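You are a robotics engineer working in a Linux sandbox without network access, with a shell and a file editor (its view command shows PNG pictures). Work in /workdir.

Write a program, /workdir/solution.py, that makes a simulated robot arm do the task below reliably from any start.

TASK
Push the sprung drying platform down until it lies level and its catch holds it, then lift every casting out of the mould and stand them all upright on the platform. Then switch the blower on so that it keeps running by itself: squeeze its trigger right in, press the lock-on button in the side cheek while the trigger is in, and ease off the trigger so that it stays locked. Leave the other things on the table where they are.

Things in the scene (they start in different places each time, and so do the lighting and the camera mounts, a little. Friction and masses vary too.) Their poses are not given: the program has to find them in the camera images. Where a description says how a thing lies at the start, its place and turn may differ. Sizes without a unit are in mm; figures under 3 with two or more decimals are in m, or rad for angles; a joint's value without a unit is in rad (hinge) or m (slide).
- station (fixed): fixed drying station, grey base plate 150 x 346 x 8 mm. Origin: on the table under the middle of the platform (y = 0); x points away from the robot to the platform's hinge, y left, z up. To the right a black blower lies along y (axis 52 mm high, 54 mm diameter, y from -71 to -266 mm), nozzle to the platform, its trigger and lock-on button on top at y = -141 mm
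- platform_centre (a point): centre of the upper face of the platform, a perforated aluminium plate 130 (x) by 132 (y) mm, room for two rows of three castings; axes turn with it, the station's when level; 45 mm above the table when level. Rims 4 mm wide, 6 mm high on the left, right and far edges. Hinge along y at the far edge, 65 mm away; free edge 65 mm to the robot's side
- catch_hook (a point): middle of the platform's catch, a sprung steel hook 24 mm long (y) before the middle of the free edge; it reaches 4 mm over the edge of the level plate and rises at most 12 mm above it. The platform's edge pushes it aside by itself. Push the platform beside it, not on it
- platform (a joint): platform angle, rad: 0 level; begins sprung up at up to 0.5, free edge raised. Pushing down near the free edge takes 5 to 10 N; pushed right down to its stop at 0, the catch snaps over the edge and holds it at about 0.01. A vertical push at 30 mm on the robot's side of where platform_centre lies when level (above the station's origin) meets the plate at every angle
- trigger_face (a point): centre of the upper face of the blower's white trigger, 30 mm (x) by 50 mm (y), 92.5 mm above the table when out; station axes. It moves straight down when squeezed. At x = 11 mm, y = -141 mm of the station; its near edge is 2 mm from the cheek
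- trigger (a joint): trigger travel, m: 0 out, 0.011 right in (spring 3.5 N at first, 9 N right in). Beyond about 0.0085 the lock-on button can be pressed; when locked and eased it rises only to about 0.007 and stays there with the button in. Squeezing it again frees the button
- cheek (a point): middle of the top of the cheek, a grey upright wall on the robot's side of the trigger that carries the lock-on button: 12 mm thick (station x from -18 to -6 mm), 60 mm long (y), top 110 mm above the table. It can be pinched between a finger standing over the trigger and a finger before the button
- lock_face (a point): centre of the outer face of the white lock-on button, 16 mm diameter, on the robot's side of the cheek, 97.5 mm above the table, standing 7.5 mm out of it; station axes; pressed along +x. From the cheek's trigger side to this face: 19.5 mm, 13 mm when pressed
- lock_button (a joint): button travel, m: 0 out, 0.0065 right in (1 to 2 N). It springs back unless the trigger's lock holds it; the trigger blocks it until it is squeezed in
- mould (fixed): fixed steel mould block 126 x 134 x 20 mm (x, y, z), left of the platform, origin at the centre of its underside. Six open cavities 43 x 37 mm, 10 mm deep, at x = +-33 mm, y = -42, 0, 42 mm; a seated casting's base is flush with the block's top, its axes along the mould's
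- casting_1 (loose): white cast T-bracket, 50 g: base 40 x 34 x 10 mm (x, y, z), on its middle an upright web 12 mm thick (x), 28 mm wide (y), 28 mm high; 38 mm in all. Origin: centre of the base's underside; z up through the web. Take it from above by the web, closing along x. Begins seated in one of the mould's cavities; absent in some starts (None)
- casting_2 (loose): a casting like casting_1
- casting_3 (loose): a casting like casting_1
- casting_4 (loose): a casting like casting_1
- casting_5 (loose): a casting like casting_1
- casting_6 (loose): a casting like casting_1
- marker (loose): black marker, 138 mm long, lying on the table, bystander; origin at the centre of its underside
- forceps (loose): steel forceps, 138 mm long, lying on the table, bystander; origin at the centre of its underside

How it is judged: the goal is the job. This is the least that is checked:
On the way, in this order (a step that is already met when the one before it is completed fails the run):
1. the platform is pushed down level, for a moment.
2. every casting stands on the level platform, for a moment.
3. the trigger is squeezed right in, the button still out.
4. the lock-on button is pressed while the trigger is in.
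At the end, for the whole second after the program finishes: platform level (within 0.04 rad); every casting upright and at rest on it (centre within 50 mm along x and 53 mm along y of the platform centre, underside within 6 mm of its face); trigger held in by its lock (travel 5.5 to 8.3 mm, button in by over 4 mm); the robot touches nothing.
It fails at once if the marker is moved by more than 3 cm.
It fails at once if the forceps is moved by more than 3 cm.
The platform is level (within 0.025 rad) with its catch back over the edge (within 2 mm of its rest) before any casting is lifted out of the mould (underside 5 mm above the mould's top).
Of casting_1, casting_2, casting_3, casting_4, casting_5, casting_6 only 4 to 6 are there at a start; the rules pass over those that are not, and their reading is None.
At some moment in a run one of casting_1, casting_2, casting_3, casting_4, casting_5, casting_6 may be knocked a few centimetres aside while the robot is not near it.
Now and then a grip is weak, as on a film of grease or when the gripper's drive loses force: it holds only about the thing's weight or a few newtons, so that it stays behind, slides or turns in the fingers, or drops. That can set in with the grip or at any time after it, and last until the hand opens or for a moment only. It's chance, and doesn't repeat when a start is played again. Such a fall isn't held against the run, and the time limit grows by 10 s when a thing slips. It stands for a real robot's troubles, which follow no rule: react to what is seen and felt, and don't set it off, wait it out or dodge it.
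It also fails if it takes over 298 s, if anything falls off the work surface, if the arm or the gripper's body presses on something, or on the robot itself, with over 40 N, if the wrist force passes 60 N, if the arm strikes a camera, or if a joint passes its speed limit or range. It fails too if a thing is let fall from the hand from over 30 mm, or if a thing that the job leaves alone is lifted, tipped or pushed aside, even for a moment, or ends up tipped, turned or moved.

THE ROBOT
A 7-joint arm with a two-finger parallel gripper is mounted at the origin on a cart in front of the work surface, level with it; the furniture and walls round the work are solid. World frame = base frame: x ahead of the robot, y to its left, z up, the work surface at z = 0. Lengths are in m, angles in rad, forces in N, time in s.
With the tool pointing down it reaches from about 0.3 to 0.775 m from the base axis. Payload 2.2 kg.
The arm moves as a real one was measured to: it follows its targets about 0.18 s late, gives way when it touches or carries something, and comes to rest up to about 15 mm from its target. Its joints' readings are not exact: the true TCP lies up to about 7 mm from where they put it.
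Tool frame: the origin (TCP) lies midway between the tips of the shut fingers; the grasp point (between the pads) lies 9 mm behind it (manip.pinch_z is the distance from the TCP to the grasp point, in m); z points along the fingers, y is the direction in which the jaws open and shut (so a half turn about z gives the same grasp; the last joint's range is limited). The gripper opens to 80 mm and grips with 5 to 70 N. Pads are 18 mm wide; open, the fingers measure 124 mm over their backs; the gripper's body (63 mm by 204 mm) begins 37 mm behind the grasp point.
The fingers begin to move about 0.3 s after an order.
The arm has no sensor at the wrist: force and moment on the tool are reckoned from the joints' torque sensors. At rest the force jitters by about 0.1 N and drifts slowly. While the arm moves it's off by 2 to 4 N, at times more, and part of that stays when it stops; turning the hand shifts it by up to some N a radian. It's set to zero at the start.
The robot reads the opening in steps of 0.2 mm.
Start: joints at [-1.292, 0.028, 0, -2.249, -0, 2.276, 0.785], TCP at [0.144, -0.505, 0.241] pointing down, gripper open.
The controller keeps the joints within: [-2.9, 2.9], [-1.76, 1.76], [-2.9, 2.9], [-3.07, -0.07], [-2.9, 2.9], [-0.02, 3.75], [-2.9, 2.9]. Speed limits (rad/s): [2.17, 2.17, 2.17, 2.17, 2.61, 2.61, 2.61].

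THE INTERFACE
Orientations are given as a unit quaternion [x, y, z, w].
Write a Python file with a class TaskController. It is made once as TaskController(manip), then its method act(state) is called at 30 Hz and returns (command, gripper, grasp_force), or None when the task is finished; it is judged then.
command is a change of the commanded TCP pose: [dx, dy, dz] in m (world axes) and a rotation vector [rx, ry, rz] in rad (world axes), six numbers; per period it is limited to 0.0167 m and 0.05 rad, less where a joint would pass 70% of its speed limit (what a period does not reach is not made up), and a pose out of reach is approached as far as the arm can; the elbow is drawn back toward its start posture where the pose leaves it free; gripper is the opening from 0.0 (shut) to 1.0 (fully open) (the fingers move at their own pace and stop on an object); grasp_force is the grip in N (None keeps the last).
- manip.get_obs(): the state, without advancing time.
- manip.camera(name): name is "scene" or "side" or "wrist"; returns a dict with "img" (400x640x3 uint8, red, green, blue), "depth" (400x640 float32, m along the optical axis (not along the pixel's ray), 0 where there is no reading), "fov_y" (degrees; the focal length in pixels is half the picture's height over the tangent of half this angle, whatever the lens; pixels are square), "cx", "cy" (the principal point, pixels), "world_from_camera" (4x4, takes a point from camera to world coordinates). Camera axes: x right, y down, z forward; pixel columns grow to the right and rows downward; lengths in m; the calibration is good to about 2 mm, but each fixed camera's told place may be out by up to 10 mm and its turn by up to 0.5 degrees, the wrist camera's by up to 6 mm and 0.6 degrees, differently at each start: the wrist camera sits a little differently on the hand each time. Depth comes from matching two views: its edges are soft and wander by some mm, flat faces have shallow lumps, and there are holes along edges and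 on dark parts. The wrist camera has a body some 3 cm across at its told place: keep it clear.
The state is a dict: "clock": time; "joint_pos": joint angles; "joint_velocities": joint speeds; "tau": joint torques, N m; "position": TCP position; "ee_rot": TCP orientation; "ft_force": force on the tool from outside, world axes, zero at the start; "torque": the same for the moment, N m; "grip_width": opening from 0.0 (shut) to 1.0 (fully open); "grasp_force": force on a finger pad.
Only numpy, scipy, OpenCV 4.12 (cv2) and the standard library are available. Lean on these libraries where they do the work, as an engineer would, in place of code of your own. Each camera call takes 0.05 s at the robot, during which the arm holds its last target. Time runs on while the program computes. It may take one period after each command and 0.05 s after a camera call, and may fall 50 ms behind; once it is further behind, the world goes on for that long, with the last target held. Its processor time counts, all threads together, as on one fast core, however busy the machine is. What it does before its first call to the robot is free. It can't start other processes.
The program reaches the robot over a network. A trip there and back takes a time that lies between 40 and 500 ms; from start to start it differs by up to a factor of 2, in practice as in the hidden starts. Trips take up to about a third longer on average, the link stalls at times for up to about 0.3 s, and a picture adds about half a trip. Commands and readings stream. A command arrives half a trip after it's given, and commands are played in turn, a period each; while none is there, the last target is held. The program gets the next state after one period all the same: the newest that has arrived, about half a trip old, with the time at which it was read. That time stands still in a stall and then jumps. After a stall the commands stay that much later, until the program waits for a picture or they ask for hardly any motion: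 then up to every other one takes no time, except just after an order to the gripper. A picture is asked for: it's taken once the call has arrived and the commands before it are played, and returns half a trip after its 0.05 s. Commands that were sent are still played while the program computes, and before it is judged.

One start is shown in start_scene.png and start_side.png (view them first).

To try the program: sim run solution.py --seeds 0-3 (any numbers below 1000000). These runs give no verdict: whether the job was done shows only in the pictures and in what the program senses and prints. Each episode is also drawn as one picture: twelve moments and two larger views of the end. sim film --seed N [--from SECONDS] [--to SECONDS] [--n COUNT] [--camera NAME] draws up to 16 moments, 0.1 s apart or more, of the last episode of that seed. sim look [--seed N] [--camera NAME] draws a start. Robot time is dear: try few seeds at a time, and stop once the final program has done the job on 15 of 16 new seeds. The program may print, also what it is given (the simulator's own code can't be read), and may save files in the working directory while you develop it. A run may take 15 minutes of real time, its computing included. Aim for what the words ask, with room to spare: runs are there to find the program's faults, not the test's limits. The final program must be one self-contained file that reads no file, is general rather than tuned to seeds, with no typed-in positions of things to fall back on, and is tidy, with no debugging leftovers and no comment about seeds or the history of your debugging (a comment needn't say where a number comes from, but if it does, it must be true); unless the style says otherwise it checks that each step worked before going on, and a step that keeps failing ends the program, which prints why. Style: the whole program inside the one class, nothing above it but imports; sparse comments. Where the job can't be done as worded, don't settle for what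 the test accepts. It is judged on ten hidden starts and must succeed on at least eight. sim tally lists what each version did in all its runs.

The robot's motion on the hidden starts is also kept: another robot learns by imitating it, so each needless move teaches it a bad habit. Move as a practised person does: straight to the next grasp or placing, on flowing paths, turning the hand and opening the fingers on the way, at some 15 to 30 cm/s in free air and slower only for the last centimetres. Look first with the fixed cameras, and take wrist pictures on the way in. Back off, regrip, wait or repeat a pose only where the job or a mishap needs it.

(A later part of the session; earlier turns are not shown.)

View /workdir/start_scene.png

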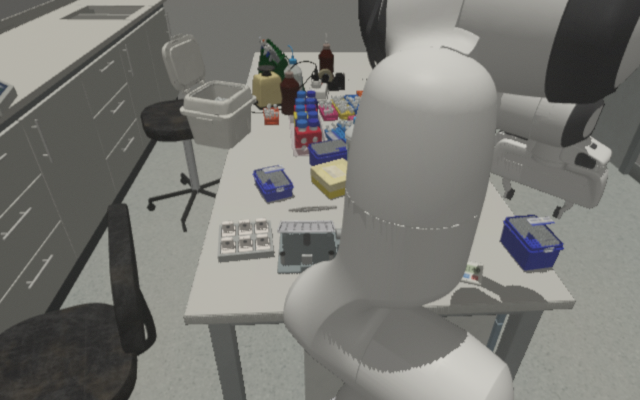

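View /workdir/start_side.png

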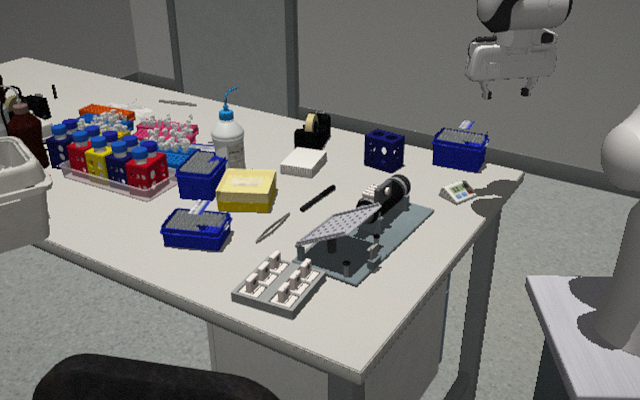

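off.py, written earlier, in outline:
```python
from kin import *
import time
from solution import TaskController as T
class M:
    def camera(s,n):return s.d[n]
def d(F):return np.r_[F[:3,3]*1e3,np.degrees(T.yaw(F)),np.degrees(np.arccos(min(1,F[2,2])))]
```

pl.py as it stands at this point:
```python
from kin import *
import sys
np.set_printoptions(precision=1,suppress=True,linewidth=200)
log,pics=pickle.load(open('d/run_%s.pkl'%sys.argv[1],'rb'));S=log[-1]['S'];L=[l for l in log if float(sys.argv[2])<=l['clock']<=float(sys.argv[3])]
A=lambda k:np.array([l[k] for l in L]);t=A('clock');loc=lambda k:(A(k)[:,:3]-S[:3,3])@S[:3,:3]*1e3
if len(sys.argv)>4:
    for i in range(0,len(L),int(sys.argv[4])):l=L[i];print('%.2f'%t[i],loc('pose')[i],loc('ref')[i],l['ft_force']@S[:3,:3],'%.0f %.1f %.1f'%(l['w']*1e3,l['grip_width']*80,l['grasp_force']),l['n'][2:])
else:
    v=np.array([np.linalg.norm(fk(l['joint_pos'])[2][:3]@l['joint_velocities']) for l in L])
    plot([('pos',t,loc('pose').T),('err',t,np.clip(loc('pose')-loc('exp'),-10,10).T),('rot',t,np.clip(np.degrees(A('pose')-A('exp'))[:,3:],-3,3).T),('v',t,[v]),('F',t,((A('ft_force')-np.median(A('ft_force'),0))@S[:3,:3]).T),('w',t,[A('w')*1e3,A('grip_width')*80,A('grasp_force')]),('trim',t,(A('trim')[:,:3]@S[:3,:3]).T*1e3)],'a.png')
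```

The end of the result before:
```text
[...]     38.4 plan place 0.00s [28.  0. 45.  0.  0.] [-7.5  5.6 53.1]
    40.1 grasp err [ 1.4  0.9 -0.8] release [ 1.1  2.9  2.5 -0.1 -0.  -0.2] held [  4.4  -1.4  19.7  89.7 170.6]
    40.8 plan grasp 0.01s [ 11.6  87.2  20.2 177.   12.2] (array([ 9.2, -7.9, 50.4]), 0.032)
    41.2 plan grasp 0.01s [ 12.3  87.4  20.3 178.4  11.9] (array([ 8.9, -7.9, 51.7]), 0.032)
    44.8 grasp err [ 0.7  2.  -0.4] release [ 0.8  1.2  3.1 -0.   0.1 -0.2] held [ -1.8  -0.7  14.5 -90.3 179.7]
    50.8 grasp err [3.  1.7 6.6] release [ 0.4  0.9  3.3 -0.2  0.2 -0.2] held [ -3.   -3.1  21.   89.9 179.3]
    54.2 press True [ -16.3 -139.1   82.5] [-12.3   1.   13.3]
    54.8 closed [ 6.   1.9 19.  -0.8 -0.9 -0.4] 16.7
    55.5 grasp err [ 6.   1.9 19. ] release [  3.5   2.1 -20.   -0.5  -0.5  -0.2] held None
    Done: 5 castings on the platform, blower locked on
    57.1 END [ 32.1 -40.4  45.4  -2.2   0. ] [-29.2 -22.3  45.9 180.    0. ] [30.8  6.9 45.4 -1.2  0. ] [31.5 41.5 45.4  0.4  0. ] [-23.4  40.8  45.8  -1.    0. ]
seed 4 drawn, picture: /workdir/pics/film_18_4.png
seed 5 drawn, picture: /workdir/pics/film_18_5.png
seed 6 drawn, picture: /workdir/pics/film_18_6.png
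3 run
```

```bash
cd /workdir; export OMP_NUM_THREADS=1; cat > rp.py <<'E'
from off import *
import sys
def load(i,t):
    log,pics=pickle.load(open('d/run_%s.pkl'%i,'rb'));k=min(range(len(pics)),key=lambda k:abs(pics[k]['st']['clock']-t));m=M();c=T(m);c.state=pics[0]['st'];c.start_servo()
    for p in pics[max(5,k-3):k+1]:
        m.d={'wrist':p};c.state=p['st'];c.__dict__.update(p['pre']);c.castings=p['castings'];P=c.look()
    return c,P
if __name__=='__main__':
  ims=[]
  for a in sys.argv[1:]:
    i,t=a.split(':');c,P=load(i,float(t));im=c.shot['img'][...,::-1].copy();print(a,c.count)
    for k in c.castings+([] if c.held is None else [c.hand@c.held]):
        print('  ',d(np.linalg.inv(c.station)@k),np.array(c.evidence(k))*100)
        for r,q,_ in zip(*c.project(c.skins([k]))):cv2.circle(im,(int(q),int(r)),0,(0,0,255))
    cv2.putText(im,a,(5,390),0,.6,(0,255,255));ims.append(im)
  while len(ims)%2:ims.append(im*0)
  cv2.imwrite('a.png',np.vstack([np.hstack(ims[i:i+2]) for i in range(0,len(ims),2)]))
E
python3 rp.py 517164:37.2 517164:23.5 491921:29.7 491921:36.1; python3 pl.py 491921 18.5 21 3;python3 pl.py 491921 46.5 48.5 3
```

View /workdir/a.png

```text
517164:37.2 5
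   [-25.5 -39.9  45.8   2.    0. ] [34.9  0. ]
   [ 27.9 -13.4  45.4  -1.2   0. ] [32.6  0. ]
   [-25.6   1.9  45.9  -1.3   0. ] [37.  0.]
   [-26.2  41.4  45.9  -3.6   0. ] [38.  0.]
   [178.3 -14.5  36.   34.8  85.3] [32.6  0.7]
517164:23.5 4
   [ -9.3 143.5   9.8  -6.7   0. ] [32.7  1.1]
   [-25.  -39.7  46.   -0.2   0. ] [0.9 0. ]
   [ 27.9 -40.6  45.    0.1   0. ] [2.5 0. ]
   [ 29.4 -13.   45.3  -1.4   1. ] [35.7  0.2]
   [-45.6  55.1  97.9  -2.2   1.5] [21.2  1.9]
491921:29.7 5
   [ 83.5 150.2   9.8  -2.9   0. ] [41.7  0.7]
   [ 86.3 193.8   9.9  -2.9   0. ] [3.5 0. ]
   [-28.6 -39.3  45.    0.7   0. ] [5.6 1.9]
   [23.6 59.7 98.3 -1.2  1.4] [23.1  1.1]
491921:36.1 5
   [ 85.4 190.9   9.9  -1.9   0. ] [0. 0.]
   [ 28.3 -40.7  45.   -0.1   0. ] [1.8 0.5]
   [ 9.2  5.2 45.6  3.8  0. ] [14.9  1.1]
   [ -28.6  -21.6   45.9 -179.3    0.1] [35.  0.]
   [ 12.3  87.3  20.3 175.7  12. ] [32.7  0.2]
18.51 [ 48.5  93.2 102.4] [ 44.7  86.5 112. ] [-2.2 -8.7  0.5] 0 11.9 24.9 ['place', 'place', 'move']
18.60 [ 47.8  92.8 109.8] [ 43.2  84.4 112. ] [-3.  -9.2 -1. ] 0 11.9 24.9 ['place', 'place', 'move']
18.71 [ 47.1  91.5 112.5] [ 41.6  81.9 112. ] [-0.3 -8.6 -1.1] 0 11.9 24.9 ['place', 'place', 'move']
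18.81 [ 46.  90. 112.] [ 39.8  79.2 112. ] [ -1.3 -10.1  -0.8] 0 11.9 24.9 ['place', 'place', 'move']
18.91 [ 44.7  88.3 111.1] [ 37.8  76.3 112. ] [-1.3 -7.6 -1.5] 0 11.9 24.9 ['place', 'place', 'move']
19.01 [ 43.7  86.6 110.6] [ 35.6  73.1 112. ] [-2.7 -9.1 -0.7] 0 11.9 24.9 ['place', 'place', 'move']
19.10 [ 42.7  84.8 110.4] [ 33.3  69.6 112. ] [-2.3 -6.7 -1. ] 0 11.9 24.9 ['place', 'place', 'move']
19.21 [ 41.   82.2 110.4] [ 30.8  66.  112. ] [-2.3 -6.5 -0.1] 0 11.9 24.9 ['place', 'place', 'move']
19.31 [ 39.2  79.5 110.5] [ 28.2  62.1 112. ] [-2.5 -5.5  0.5] 0 11.9 24.9 ['place', 'place', 'move']
19.41 [ 37.3  76.5 110.6] [ 25.5  58.1 112. ] [-2.5 -7.   1.1] 0 11.9 24.9 ['place', 'place', 'move']
19.51 [ 35.1  73.3 110.7] [ 22.7  54.  112. ] [-3.5 -6.7 -1.5] 0 11.9 24.9 ['place', 'place', 'move']
19.61 [ 32.8  69.8 110.7] [ 19.9  49.8 112. ] [-1.9 -6.9 -0.4] 0 11.9 24.9 ['place', 'place', 'move']
19.70 [ 30.5  66.4 110.7] [ 16.9  45.4 112. ] [-3.  -7.4 -0.2] 0 11.9 24.9 ['place', 'place', 'move']
19.81 [ 27.7  62.2 110.6] [ 14.  41. 112.] [-4.5 -5.6 -0.7] 0 11.9 24.9 ['place', 'place', 'move']
19.91 [ 25.1  58.1 110.6] [ 11.   36.6 112. ] [-3.9 -2.8 -0.5] 0 11.9 24.9 ['place', 'place', 'move']
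20.01 [ 22.3  53.9 110.6] [  8.   32.2 112. ] [-4.1 -3.7  0.1] 0 11.9 24.9 ['place', 'place', 'move']
20.11 [ 19.4  49.7 110.5] [  5.   27.7 112. ] [-3.7 -3.7 -0.3] 0 11.9 24.9 ['place', 'place', 'move']
20.15 [ 18.2  47.8 110.5] [  2.   23.3 112. ] [-4.7 -1.8  0.5] 0 11.9 24.9 ['place', 'place', 'move']
20.15 [ 18.2  47.8 110.5] [ -0.9  19.  112. ] [-4.7 -1.8  0.5] 0 11.9 24.9 ['place', 'place', 'move']
20.41 [ 10.5  36.4 110.4] [ -3.8  14.8 112. ] [-5.1 -2.3  1. ] 0 11.9 24.9 ['place', 'place', 'move']
20.50 [  7.9  32.7 110.4] [ -6.5  10.7 112. ] [-2.8 -4.4  0.5] 0 11.9 24.9 ['place', 'place', 'move']
20.60 [  5.2  28.8 110.4] [ -9.2   6.7 112. ] [-2.5 -3.2 -0.5] 0 11.9 24.9 ['place', 'place', 'move']
20.70 [  2.4  24.6 110.3] [-11.8   2.9 112. ] [-2.9  0.5 -1.3] 0 11.9 24.9 ['place', 'place', 'move']
20.81 [ -0.7  19.9 110.2] [-14.2  -0.7 112. ] [-1.6  0.7 -2.2] 0 11.9 24.9 ['place', 'place', 'move']
20.91 [ -3.6  15.7 110.1] [-16.5  -4.1 112. ] [-2.  -0.9 -1.8] 0 11.9 24.9 ['place', 'place', 'move']
21.00 [ -6.1  11.9 110. ] [-18.6  -7.2 112. ] [-0.  -1.1  0.5] 0 11.9 24.9 ['place', 'place', 'move']
46.52 [ 80.9 174.  108.9] [ 87.8 192.7  93.1] [ -4.6 -10.   -1.8] 32 32.0 0.0 ['pick', 'move']
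46.62 [ 84.5 181.1 107.7] [ 87.8 192.7  71.9] [-3.3 -9.4  1.1] 32 32.0 0.0 ['pick', 'move']
46.73 [ 86.6 187.4 104.1] [ 87.8 192.7  52.5] [-2.5 -9.1  1. ] 32 32.0 0.0 ['pick', 'move']
46.82 [ 87.1 190.7  95.4] [ 87.8 192.7  41.2] [-3.5 -9.   0.7] 32 32.0 0.0 ['pick', 'move']
46.92 [ 87.9 192.5  80.7] [ 87.8 192.7  33.3] [-2.6 -7.9  1.6] 32 32.0 0.0 ['pick', 'move']
47.02 [ 88.6 193.   64.2] [ 87.8 192.7  27.2] [ -1.7 -10.4   0.3] 32 32.0 0.0 ['pick', 'move']
47.12 [ 88.7 193.1  48.6] [ 87.8 192.7  25.1] [-2.  -9.3 -0.5] 32 32.0 0.0 ['pick', 'move']
47.23 [ 88.7 193.2  37.8] [ 87.8 192.7  25.1] [-2.7 -9.8  1.2] 0 32.0 0.0 ['pick', 'close_fingers', 'close_fingers']
47.33 [ 89.5 193.6  32. ] [ 87.8 192.7  25.1] [-1.3 -7.   2. ] 0 32.0 0.0 ['pick', 'close_fingers', 'close_fingers']
47.42 [ 90.8 194.2  31.9] [ 87.8 192.7  25.1] [-2.4 -8.3  3.2] 0 32.0 0.0 ['pick', 'close_fingers', 'close_fingers']
47.52 [ 91.  194.3  31.8] [ 87.8 192.7  25.1] [-2.9 -8.   3.6] 0 32.0 0.0 ['pick', 'close_fingers', 'close_fingers']
47.62 [ 91.  194.3  31.8] [ 87.8 192.7  25.1] [-2.8 -8.   4.2] 0 28.6 0.0 ['pick', 'close_fingers', 'close_fingers']
47.73 [ 91.  194.3  31.7] [ 87.8 192.7  25.1] [-2.8 -8.1  4.7] 0 19.6 0.0 ['pick', 'close_fingers', 'close_fingers']
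47.83 [ 90.8 194.3  31.7] [ 87.8 192.7  25.1] [ -9.4 -10.2  10. ] 0 11.9 24.8 ['pick', 'close_fingers', 'close_fingers']
47.92 [ 90.7 194.4  31.7] [ 87.8 192.7  32.5] [ -9.7 -10.3   9.7] 0 11.9 24.8 ['pick', 'rise', 'move']
47.93 [ 90.7 194.4  31.7] [ 87.8 192.7  52.2] [ -9.7 -10.3   9.7] 0 11.9 24.8 ['pick', 'rise', 'move']
47.93 [ 90.7 194.4  31.7] [ 87.8 192.7  77.4] [ -9.7 -10.3   9.7] 0 11.9 24.8 ['pick', 'rise', 'move']
48.23 [ 90.8 194.4  31.7] [ 86.5 191.   99.6] [ -9.5 -10.2   8.9] 0 11.9 24.8 ['place', 'place', 'move']
48.33 [ 90.6 194.3  31.9] [ 80.  182.2 111.3] [-4.9 -7.9  2.8] 0 11.9 24.7 ['place', 'place', 'move']
48.42 [ 89.5 193.8  33.5] [ 68.7 166.8 112. ] [-3.6 -7.7 -1. ] 0 11.9 24.8 ['place', 'place', 'move']
```

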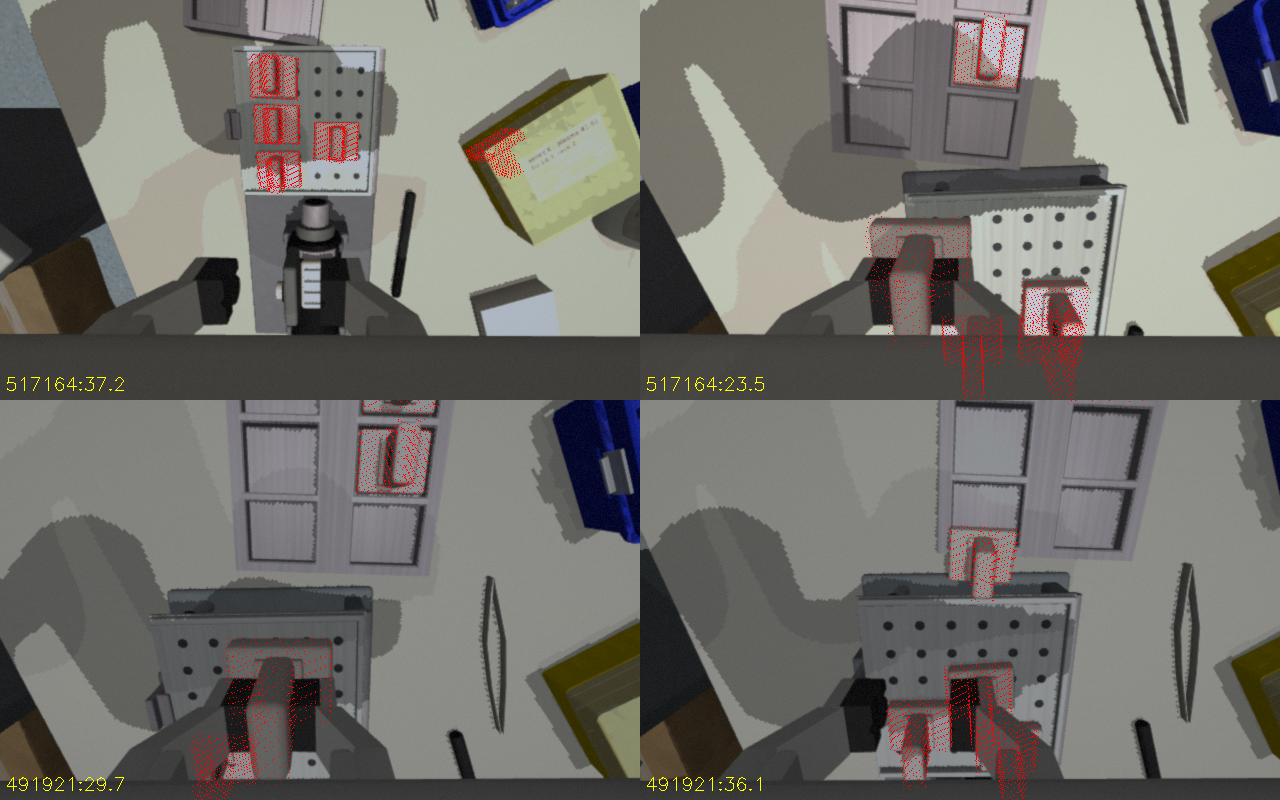

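```bash
cd /workdir; export OMP_NUM_THREADS=1; sim film --seed 6 --from 46.8 --to 48.6 --n 4 --camera side; python3 rp.py 491921:46 491921:15.5 >/dev/null; python3 - <<'E'
from rp import *
c,P=load(491921,46);g=c.plan_grasp(c.next_casting());H=c.hand_frame(g[0]);print(g[0]*1e3)
q=c.local(H,P);D=c.distance(q,c.PALM_CAMERA_WRIST);k=np.argsort(D)[:60:10];print(D[k]*1e3,q[k]*1e3)
log,_=pickle.load(open('d/run_491921.pkl','rb'))
for l in log[::6]:
    if 14<l['clock']<19 or 47<l['clock']<48:print('%.1f'%l['clock'],np.degrees(l['goal'][3:]),np.degrees(l['joint_pos']),l['n'][2:])
m=pickle.load(open('d/cap_491921.pkl','rb'));ims=[]
for n in('side','scene'):
    a,b=top(m[n],.003,(.4,1.),(-.45,.25),.12);ims.append(np.hstack([a,b]))
    for im in (ims[-1][:,:233],ims[-1][:,233:]):
        q=c.world(H,np.array([[x,y,0] for x in np.linspace(-.032,.032,20) for y in(-.102,.102)]));im[((1-q[:,0])/.003).astype(int),((.25-q[:,1])/.003).astype(int)]=255
cv2.imwrite('b.png',cv2.resize(np.vstack(ims),None,fx=3,fy=3,interpolation=0))
E
```

View /workdir/a.png

View /workdir/b.png

```text
picture: /workdir/pics/part_0_6.png
[ 693.3 -156.3   25.1   -0.    -0.   917.5]
[ 8.4 14.1 22.1 22.6 22.8 22.8] [[-37.9 102.9 -40.1]
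 [-43.7 105.8 -39.1]
 [-51.2 111.  -39.7]
 [  5.9   2.5 -23.4]
 [-12.7   1.4 -23.2]
 [ -5.3  -0.7 -23.2]]
14.2 [-0.2  0.  53. ] [-20.3  43.9   1.3 -96.2  -1.8 140.2 -24.7] ['place', 'place', 'move']
14.4 [-0.2  0.  53. ] [-20.5  39.1   1.3 -97.6  -1.7 136.6 -24.8] ['place', 'place', 'move']
14.6 [-0.2  0.  53. ] [ -21.6   33.6    1.3 -102.5   -1.4  135.7  -26.2] ['place', 'place', 'move']
14.6 [-0.2  0.  53. ] [ -21.6   33.6    1.3 -102.5   -1.4  135.7  -26.2] ['place', 'place', 'move']
15.5 [-0.  -0.  66.8] [ -29.6   17.4   -0.1 -129.2   -0.1  146.5  -37.5] ['pick', 'move']
15.7 [-0.  -0.  66.8] [ -29.5   17.5   -0.2 -129.1   -0.1  146.8  -37.6] ['pick', 'move']
15.9 [-0.  -0.  66.8] [ -27.9   20.1    0.3 -124.9   -0.7  145.3  -37.8] ['pick', 'move']
16.3 [-0.  -0.  66.3] [ -23.9   27.5    2.3 -112.7   -2.1  140.1  -38.3] ['pick', 'move']
16.5 [-0.  -0.  66.3] [ -22.8   30.1    2.7 -108.9   -2.4  138.8  -38.7] ['pick', 'move']
16.7 [-0.  -0.  66.3] [ -21.9   33.     2.7 -107.    -2.4  139.7  -38.7] ['pick', 'move']
16.9 [-0.  -0.  66.3] [ -21.6   36.4    2.4 -106.3   -2.4  142.6  -38.7] ['pick', 'move']
17.1 [-0.  -0.  66.3] [ -21.5   38.5    2.1 -105.8   -2.4  144.2  -38.7] ['pick', 'close_fingers', 'close_fingers']
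17.3 [-0.  -0.  66.3] [ -21.3   39.5    1.9 -105.5   -2.4  144.9  -38.7] ['pick', 'close_fingers', 'close_fingers']
17.5 [-0.  -0.  66.3] [ -21.2   39.5    1.9 -105.4   -2.4  144.9  -38.7] ['pick', 'close_fingers', 'close_fingers']
17.7 [-0.  -0.  66.3] [ -21.2   39.6    1.9 -105.4   -2.4  145.   -38.7] ['pick', 'rise', 'move']
17.9 [-0.  -0.  66.3] [ -21.2   39.6    1.9 -105.4   -2.4  145.   -38.8] ['pick', 'rise', 'move']
18.1 [   0.2   -0.  -127.2] [ -21.2   39.5    1.9 -105.4   -2.4  145.   -38.8] ['place', 'place', 'move']
18.3 [   0.2   -0.  -127.2] [ -21.2   36.5    1.9 -106.3   -2.4  142.9  -38.9] ['place', 'place', 'move']
18.5 [   0.2   -0.  -127.2] [ -21.2   32.2    1.9 -107.    -1.9  139.1  -38.8] ['place', 'place', 'move']
18.7 [   0.2   -0.  -127.2] [ -21.1   30.5    1.8 -107.5   -1.6  138.   -36.8] ['place', 'place', 'move']
18.9 [   0.2   -0.  -127.2] [ -20.6   30.2    0.9 -108.1   -1.1  138.   -32.5] ['place', 'place', 'move']
47.0 [-0.  -0.  52.6] [-13.   46.9   0.4 -86.2  -0.9 133.1 -19.5] ['pick', 'move']
47.2 [-0.  -0.  52.6] [-13.   49.8   0.4 -85.4  -0.9 135.1 -19.5] ['pick', 'close_fingers', 'close_fingers']
47.4 [-0.  -0.  52.6] [-13.   50.7   0.4 -84.8  -0.9 135.9 -19.5] ['pick', 'close_fingers', 'close_fingers']
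47.6 [-0.  -0.  52.6] [-13.   50.7   0.4 -84.8  -0.9 135.9 -19.5] ['pick', 'close_fingers', 'close_fingers']
47.8 [-0.  -0.  52.6] [-13.   50.7   0.4 -84.8  -0.9 135.9 -19.5] ['pick', 'close_fingers', 'close_fingers']
47.9 [-0.  -0.  52.6] [-13.   50.7   0.4 -84.8  -0.9 135.9 -19.5] ['pick', 'rise', 'move']
Traceback (most recent call last):
  File "<stdin>", line 9, in <module>
  File "/workdir/u.py", line 15, in top
    a[r,q]=C[:,::-1]
    ~^^^^^
IndexError: index 233 is out of bounds for axis 1 with size 233
```

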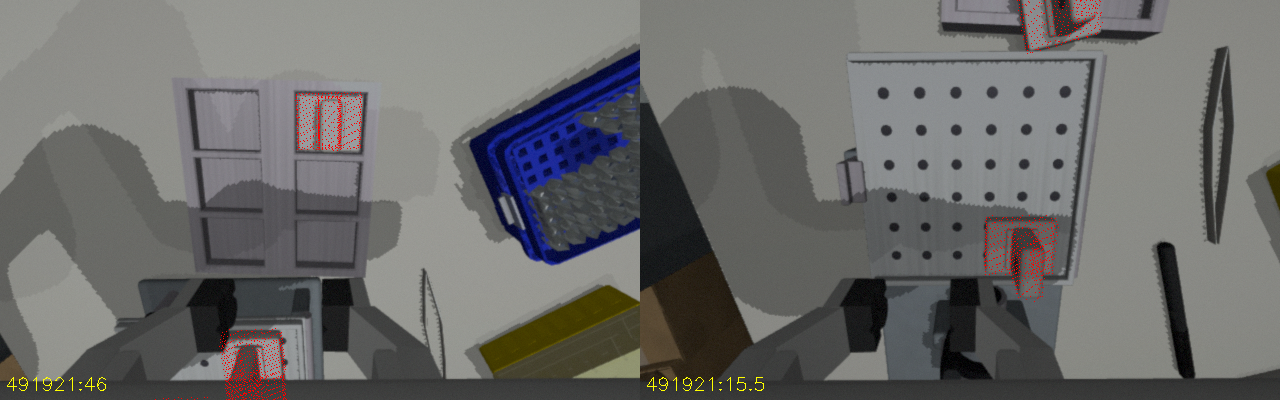

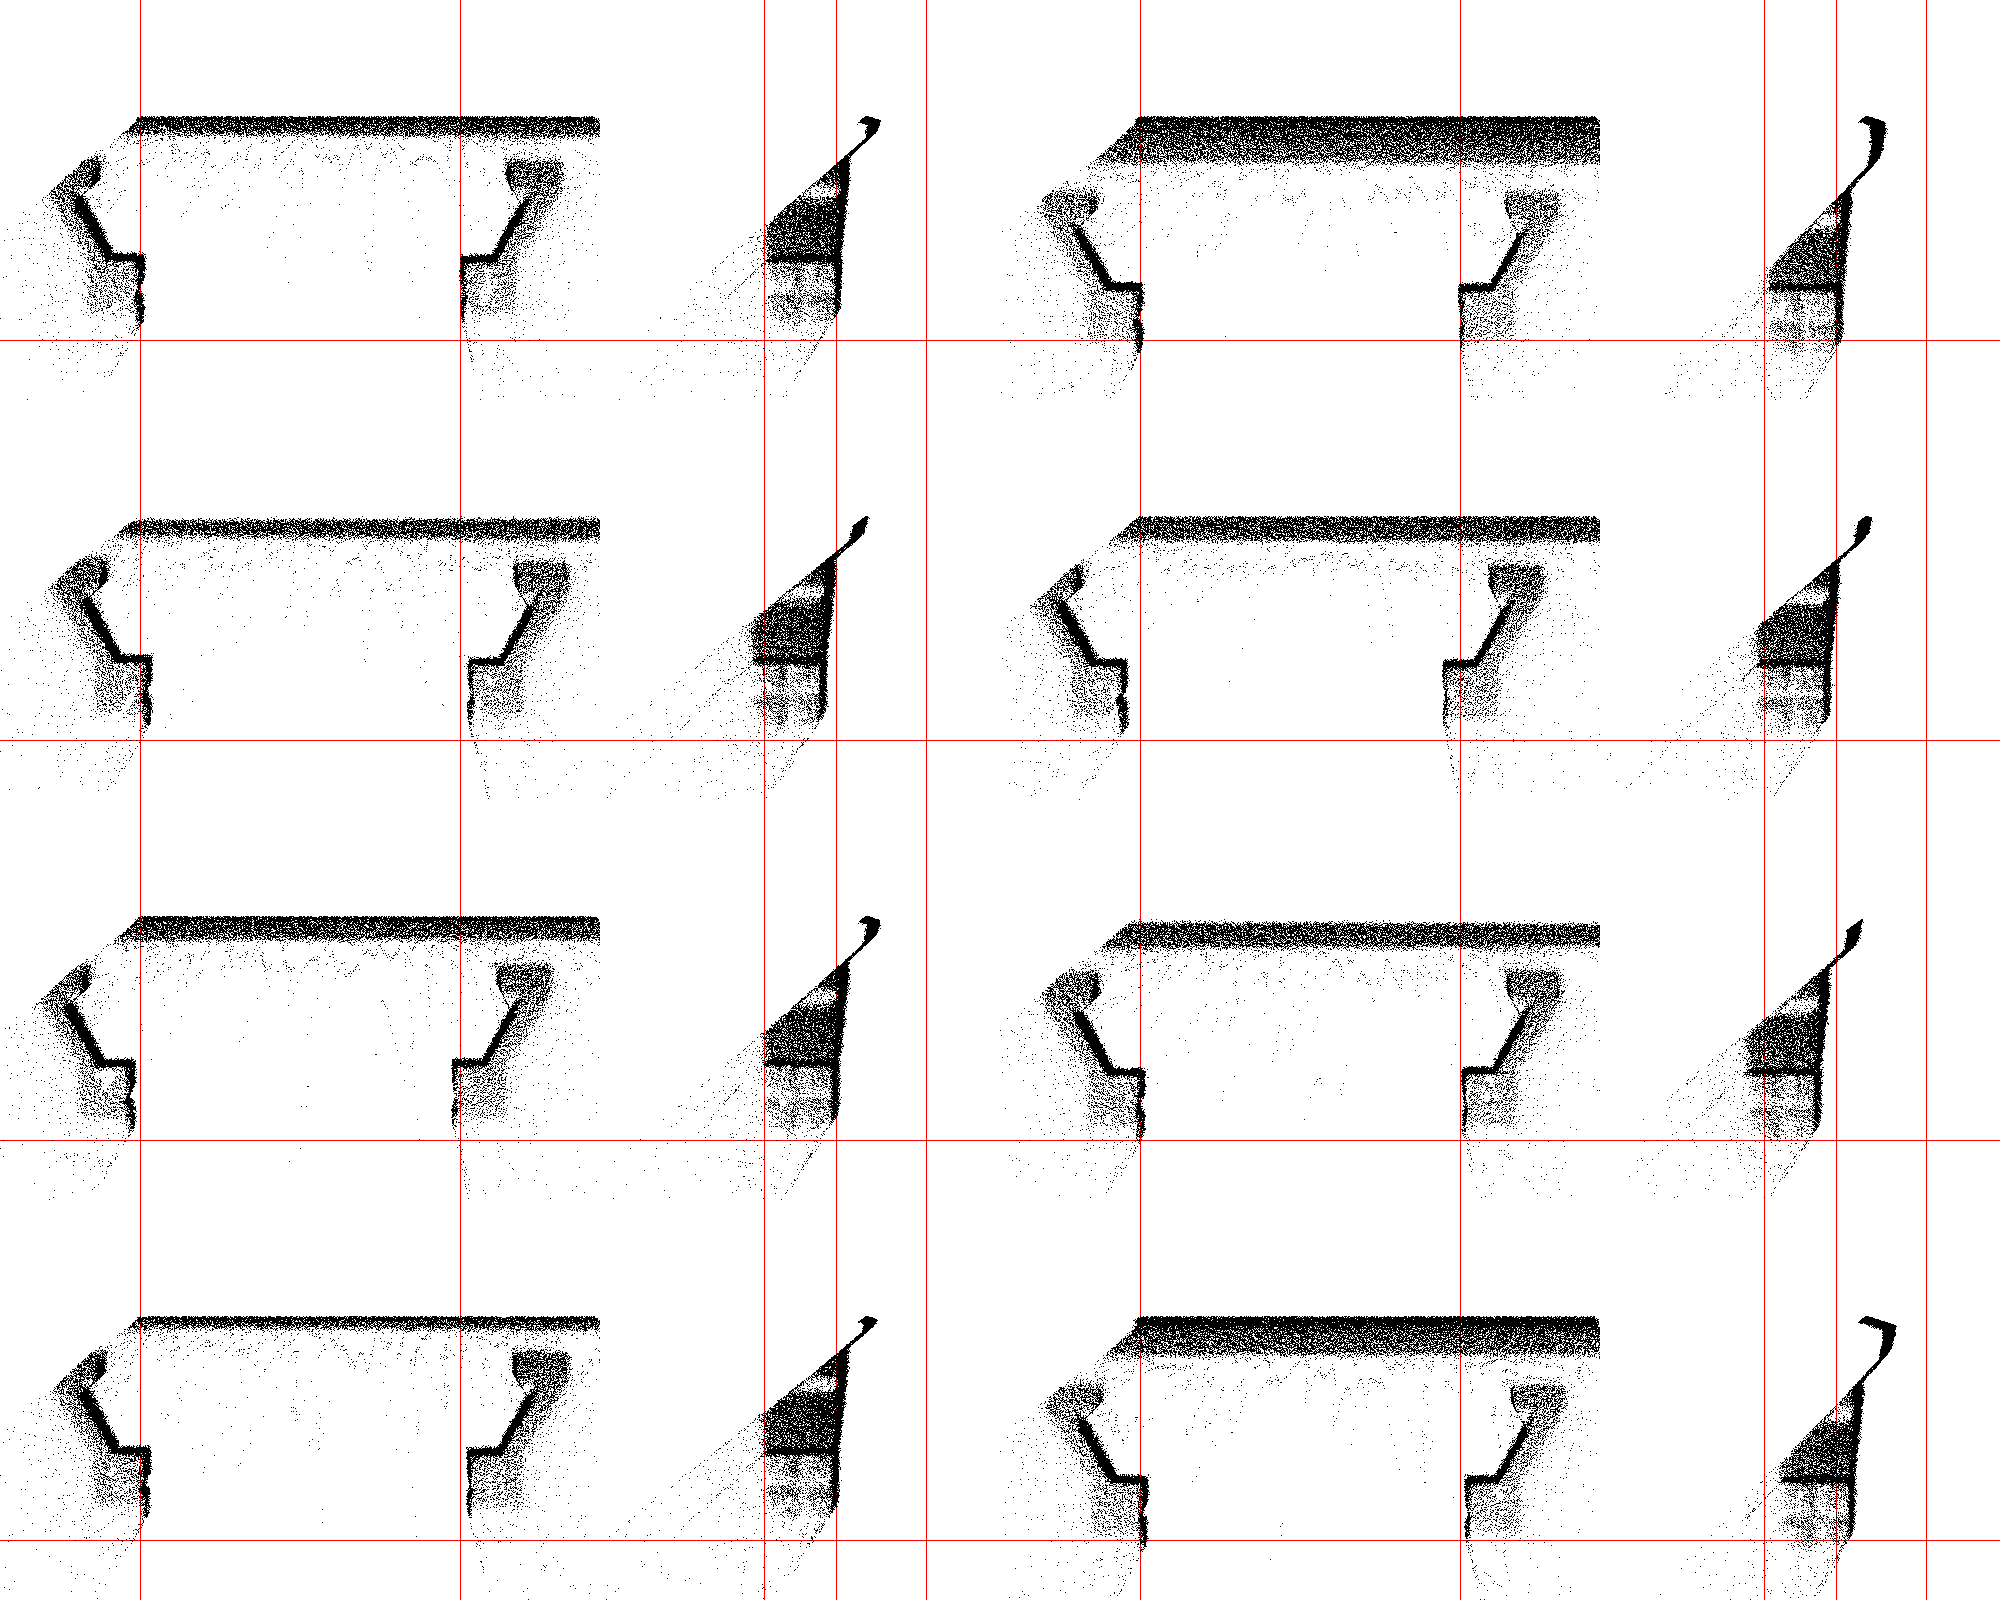

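```bash
cd /workdir; export OMP_NUM_THREADS=1; python3 - <<'E'
from rp import *
a=np.full((900,1800,3),255,np.uint8)
c,P=load(491921,46);g=c.plan_grasp(c.next_casting());H=c.hand_frame(g[0])
for n,t in enumerate((6,46,49)):
    c,P=load(491921,t);Q=c.world(c.camera,c.unproject(c.shot,c.depth)[c.depth>0])
    for X,col in((Q,(0,0,0)),(P,(0,0,255))):
        q=c.local(H,X)*1e3;q[:,2]=X[:,2]*1e3;q=q[(abs(q[:,0])<70)&(q[:,1]>70)&(q[:,1]<190)&(q[:,2]>3)&(q[:,2]<110)]
        a[(440-q[:,2]*4).astype(int),(n*600+(q[:,1]-70)*4).astype(int)]=col
        q=q[q[:,1]<125];a[(890-q[:,2]*4).astype(int),(n*600+(q[:,0]+70)*4).astype(int)]=col
    cv2.rectangle(a,(n*600,0),(n*600+128,440-71*4),(255,0,0));cv2.rectangle(a,(n*600+38*4,460),(n*600+102*4,890-71*4),(255,0,0))
cv2.imwrite('b.png',a)
c,P=load(491921,15.5);print(c.castings)
E
```

View /workdir/b.png

View /workdir/pics/part_0_6.png

```text
Traceback (most recent call last):
  File "<stdin>", line 5, in <module>
  File "/workdir/rp.py", line 7, in load
    return c,P
             ^
UnboundLocalError: cannot access local variable 'P' where it is not associated with a value
```

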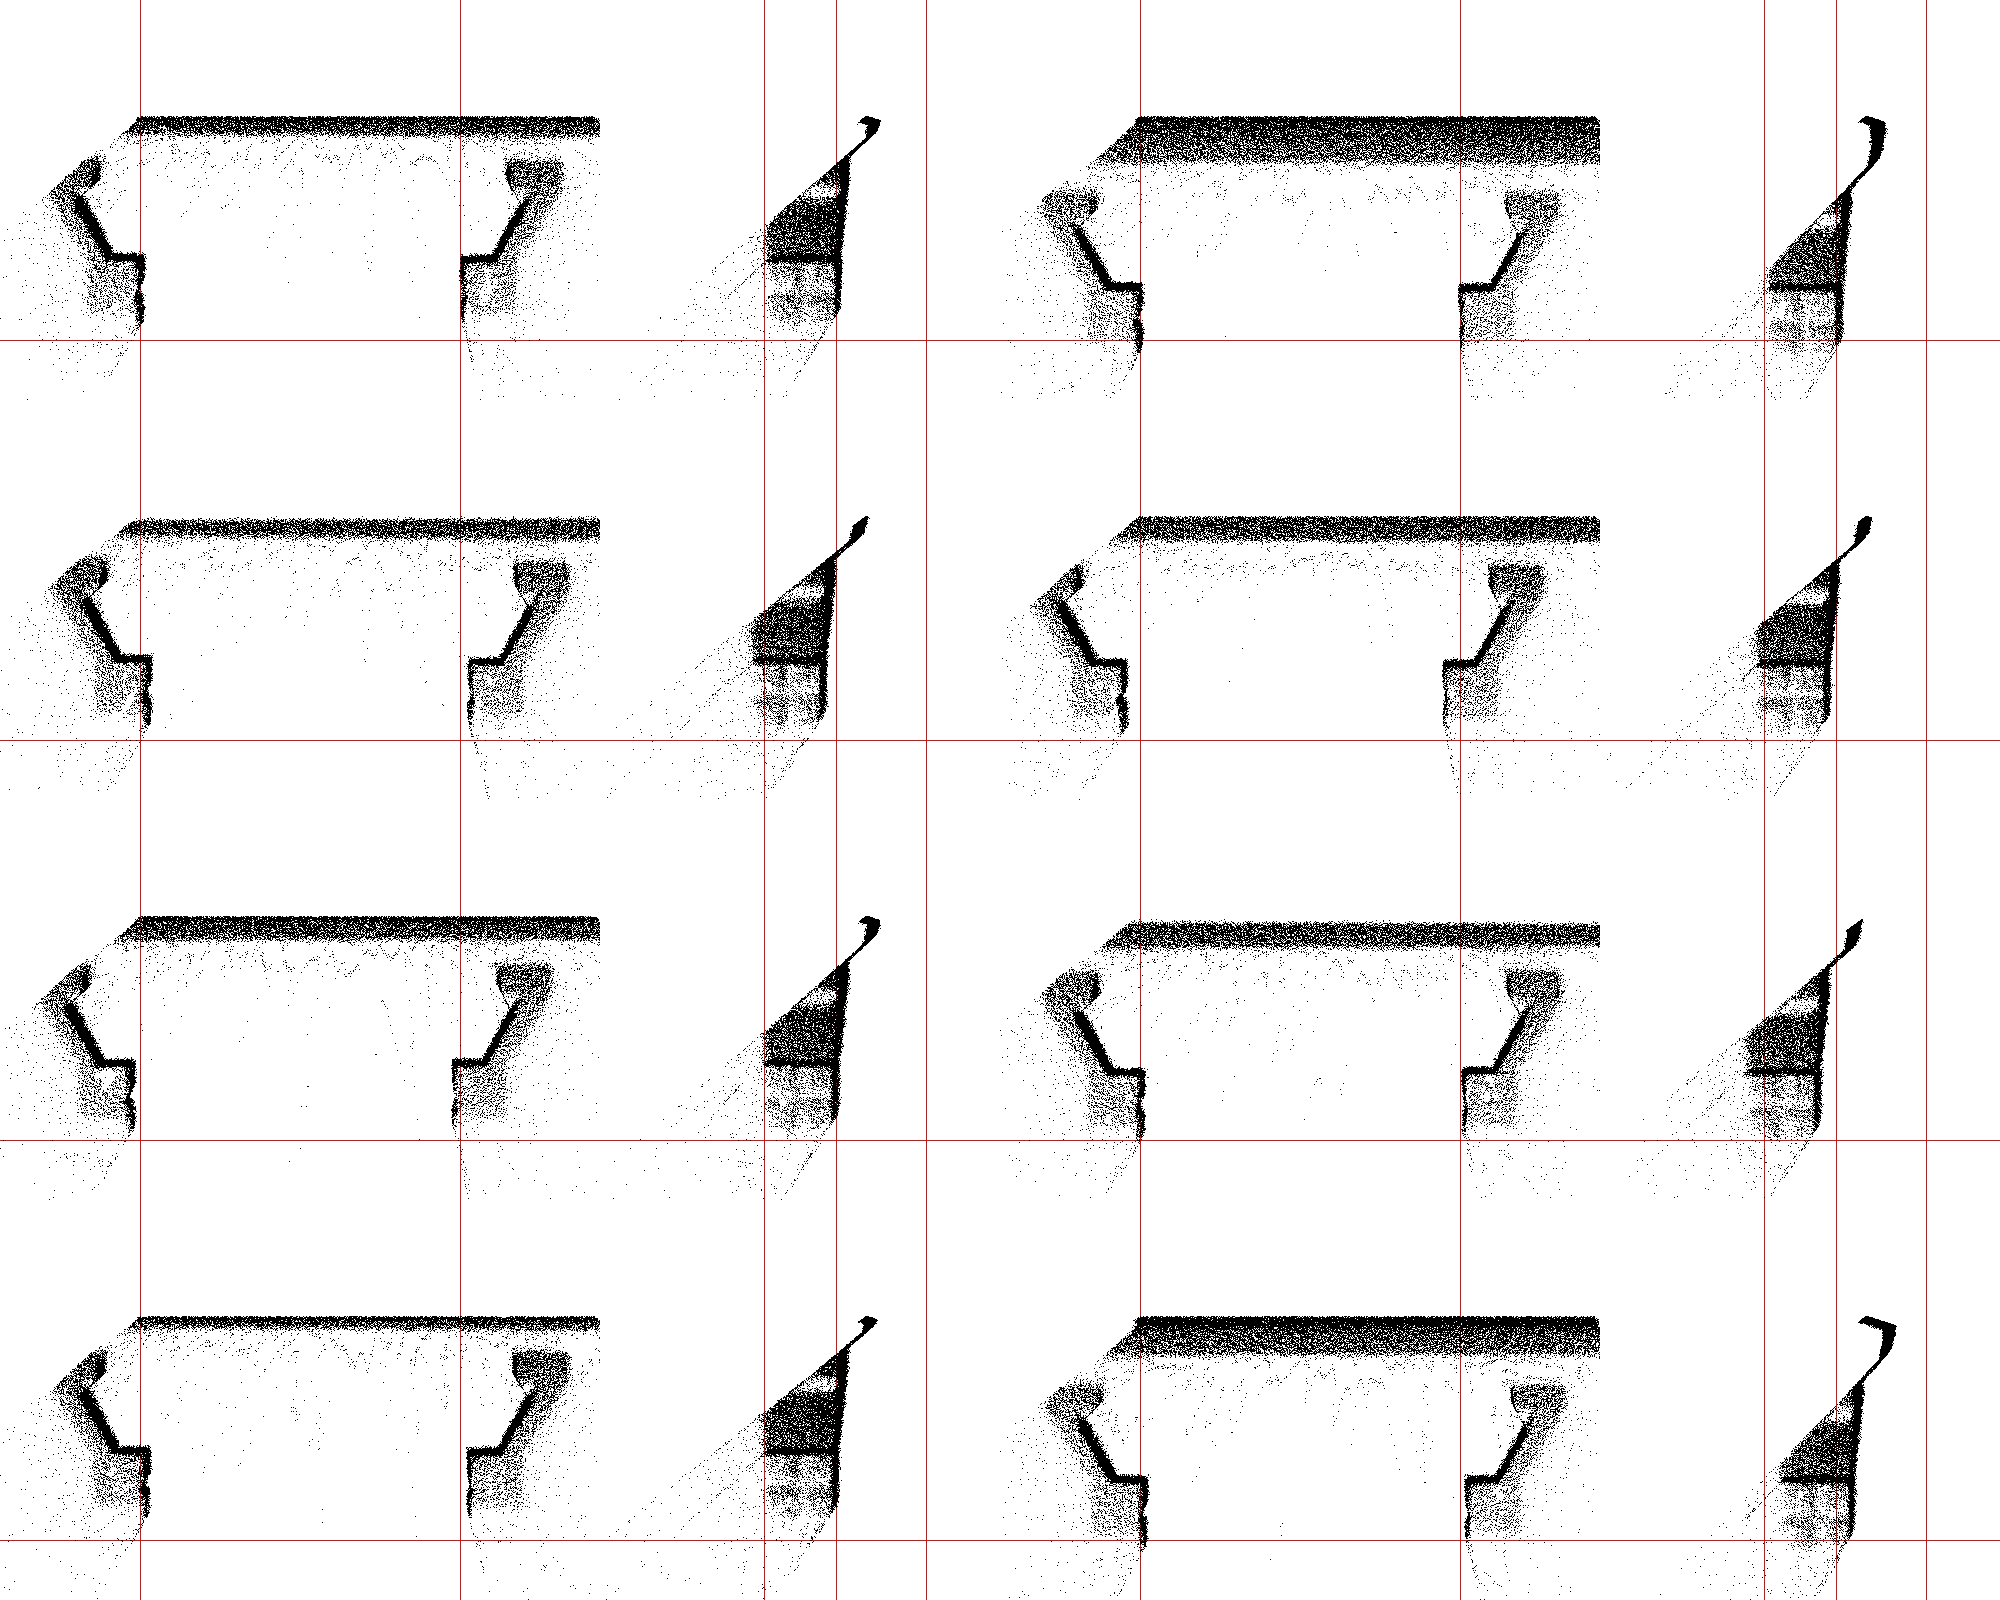

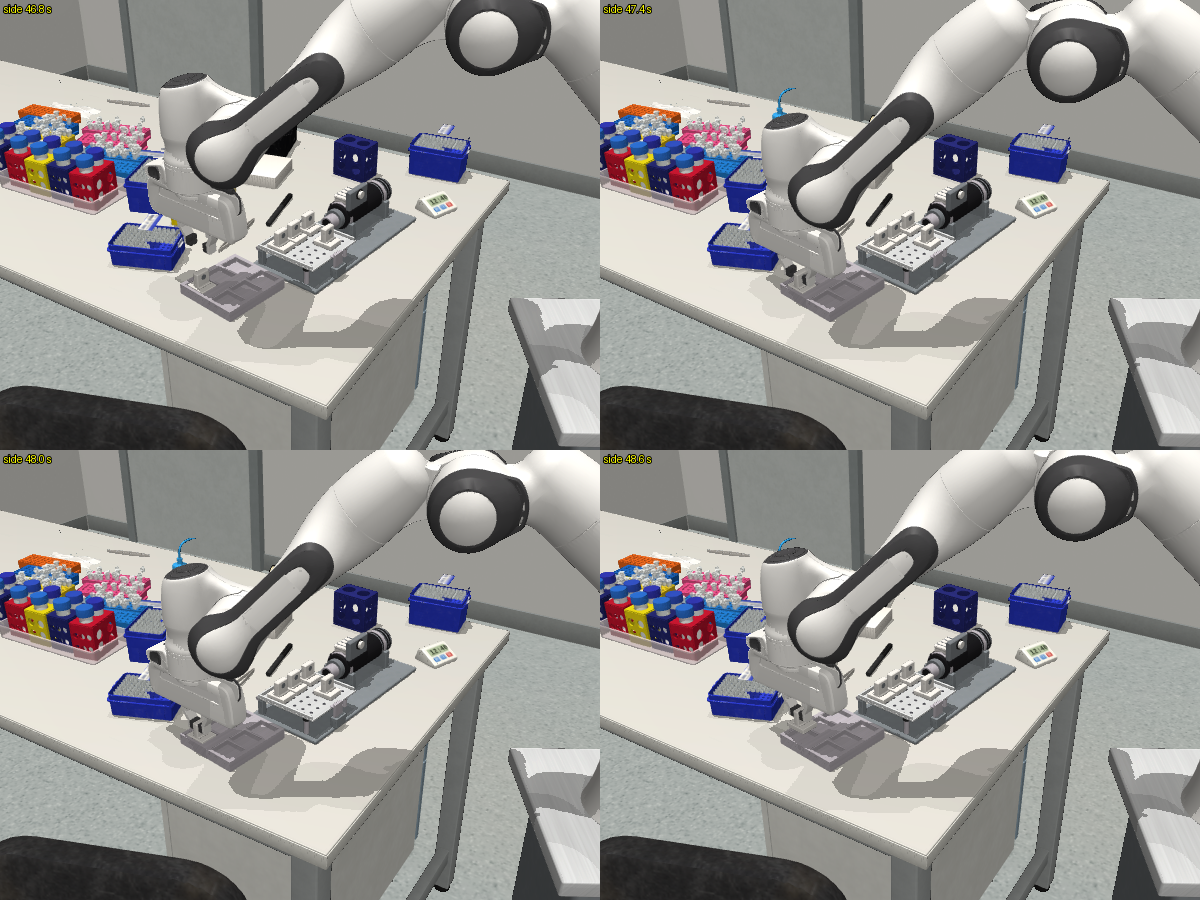

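```bash
cd /workdir; export OMP_NUM_THREADS=1; rm b.png; python3 - <<'E'
from rp import *
a=np.full((900,1800,3),255,np.uint8)
c,P=load(491921,46);g=c.plan_grasp(c.next_casting());H=c.hand_frame(g[0])
for n,t in enumerate((33,46,49)):
    c,P=load(491921,t);Q=c.world(c.camera,c.unproject(c.shot,c.depth)[c.depth>0])
    for X,col in((Q,(0,0,0)),(P,(0,0,255))):
        q=c.local(H,X)*1e3;q[:,2]=X[:,2]*1e3;q=q[(abs(q[:,0])<70)&(q[:,1]>70)&(q[:,1]<215)&(q[:,2]>3)&(q[:,2]<110)]
        a[(440-q[:,2]*4).astype(int),(n*600+(q[:,1]-70)*4).astype(int)]=col
        q=q[q[:,1]<125];a[(890-q[:,2]*4).astype(int),(n*600+(q[:,0]+70)*4).astype(int)]=col
    cv2.rectangle(a,(n*600,0),(n*600+128,440-71*4),(255,0,0));cv2.rectangle(a,(n*600+38*4,460),(n*600+102*4,890-71*4),(255,0,0))
cv2.imwrite('b.png',a)
E
```

View /workdir/b.png

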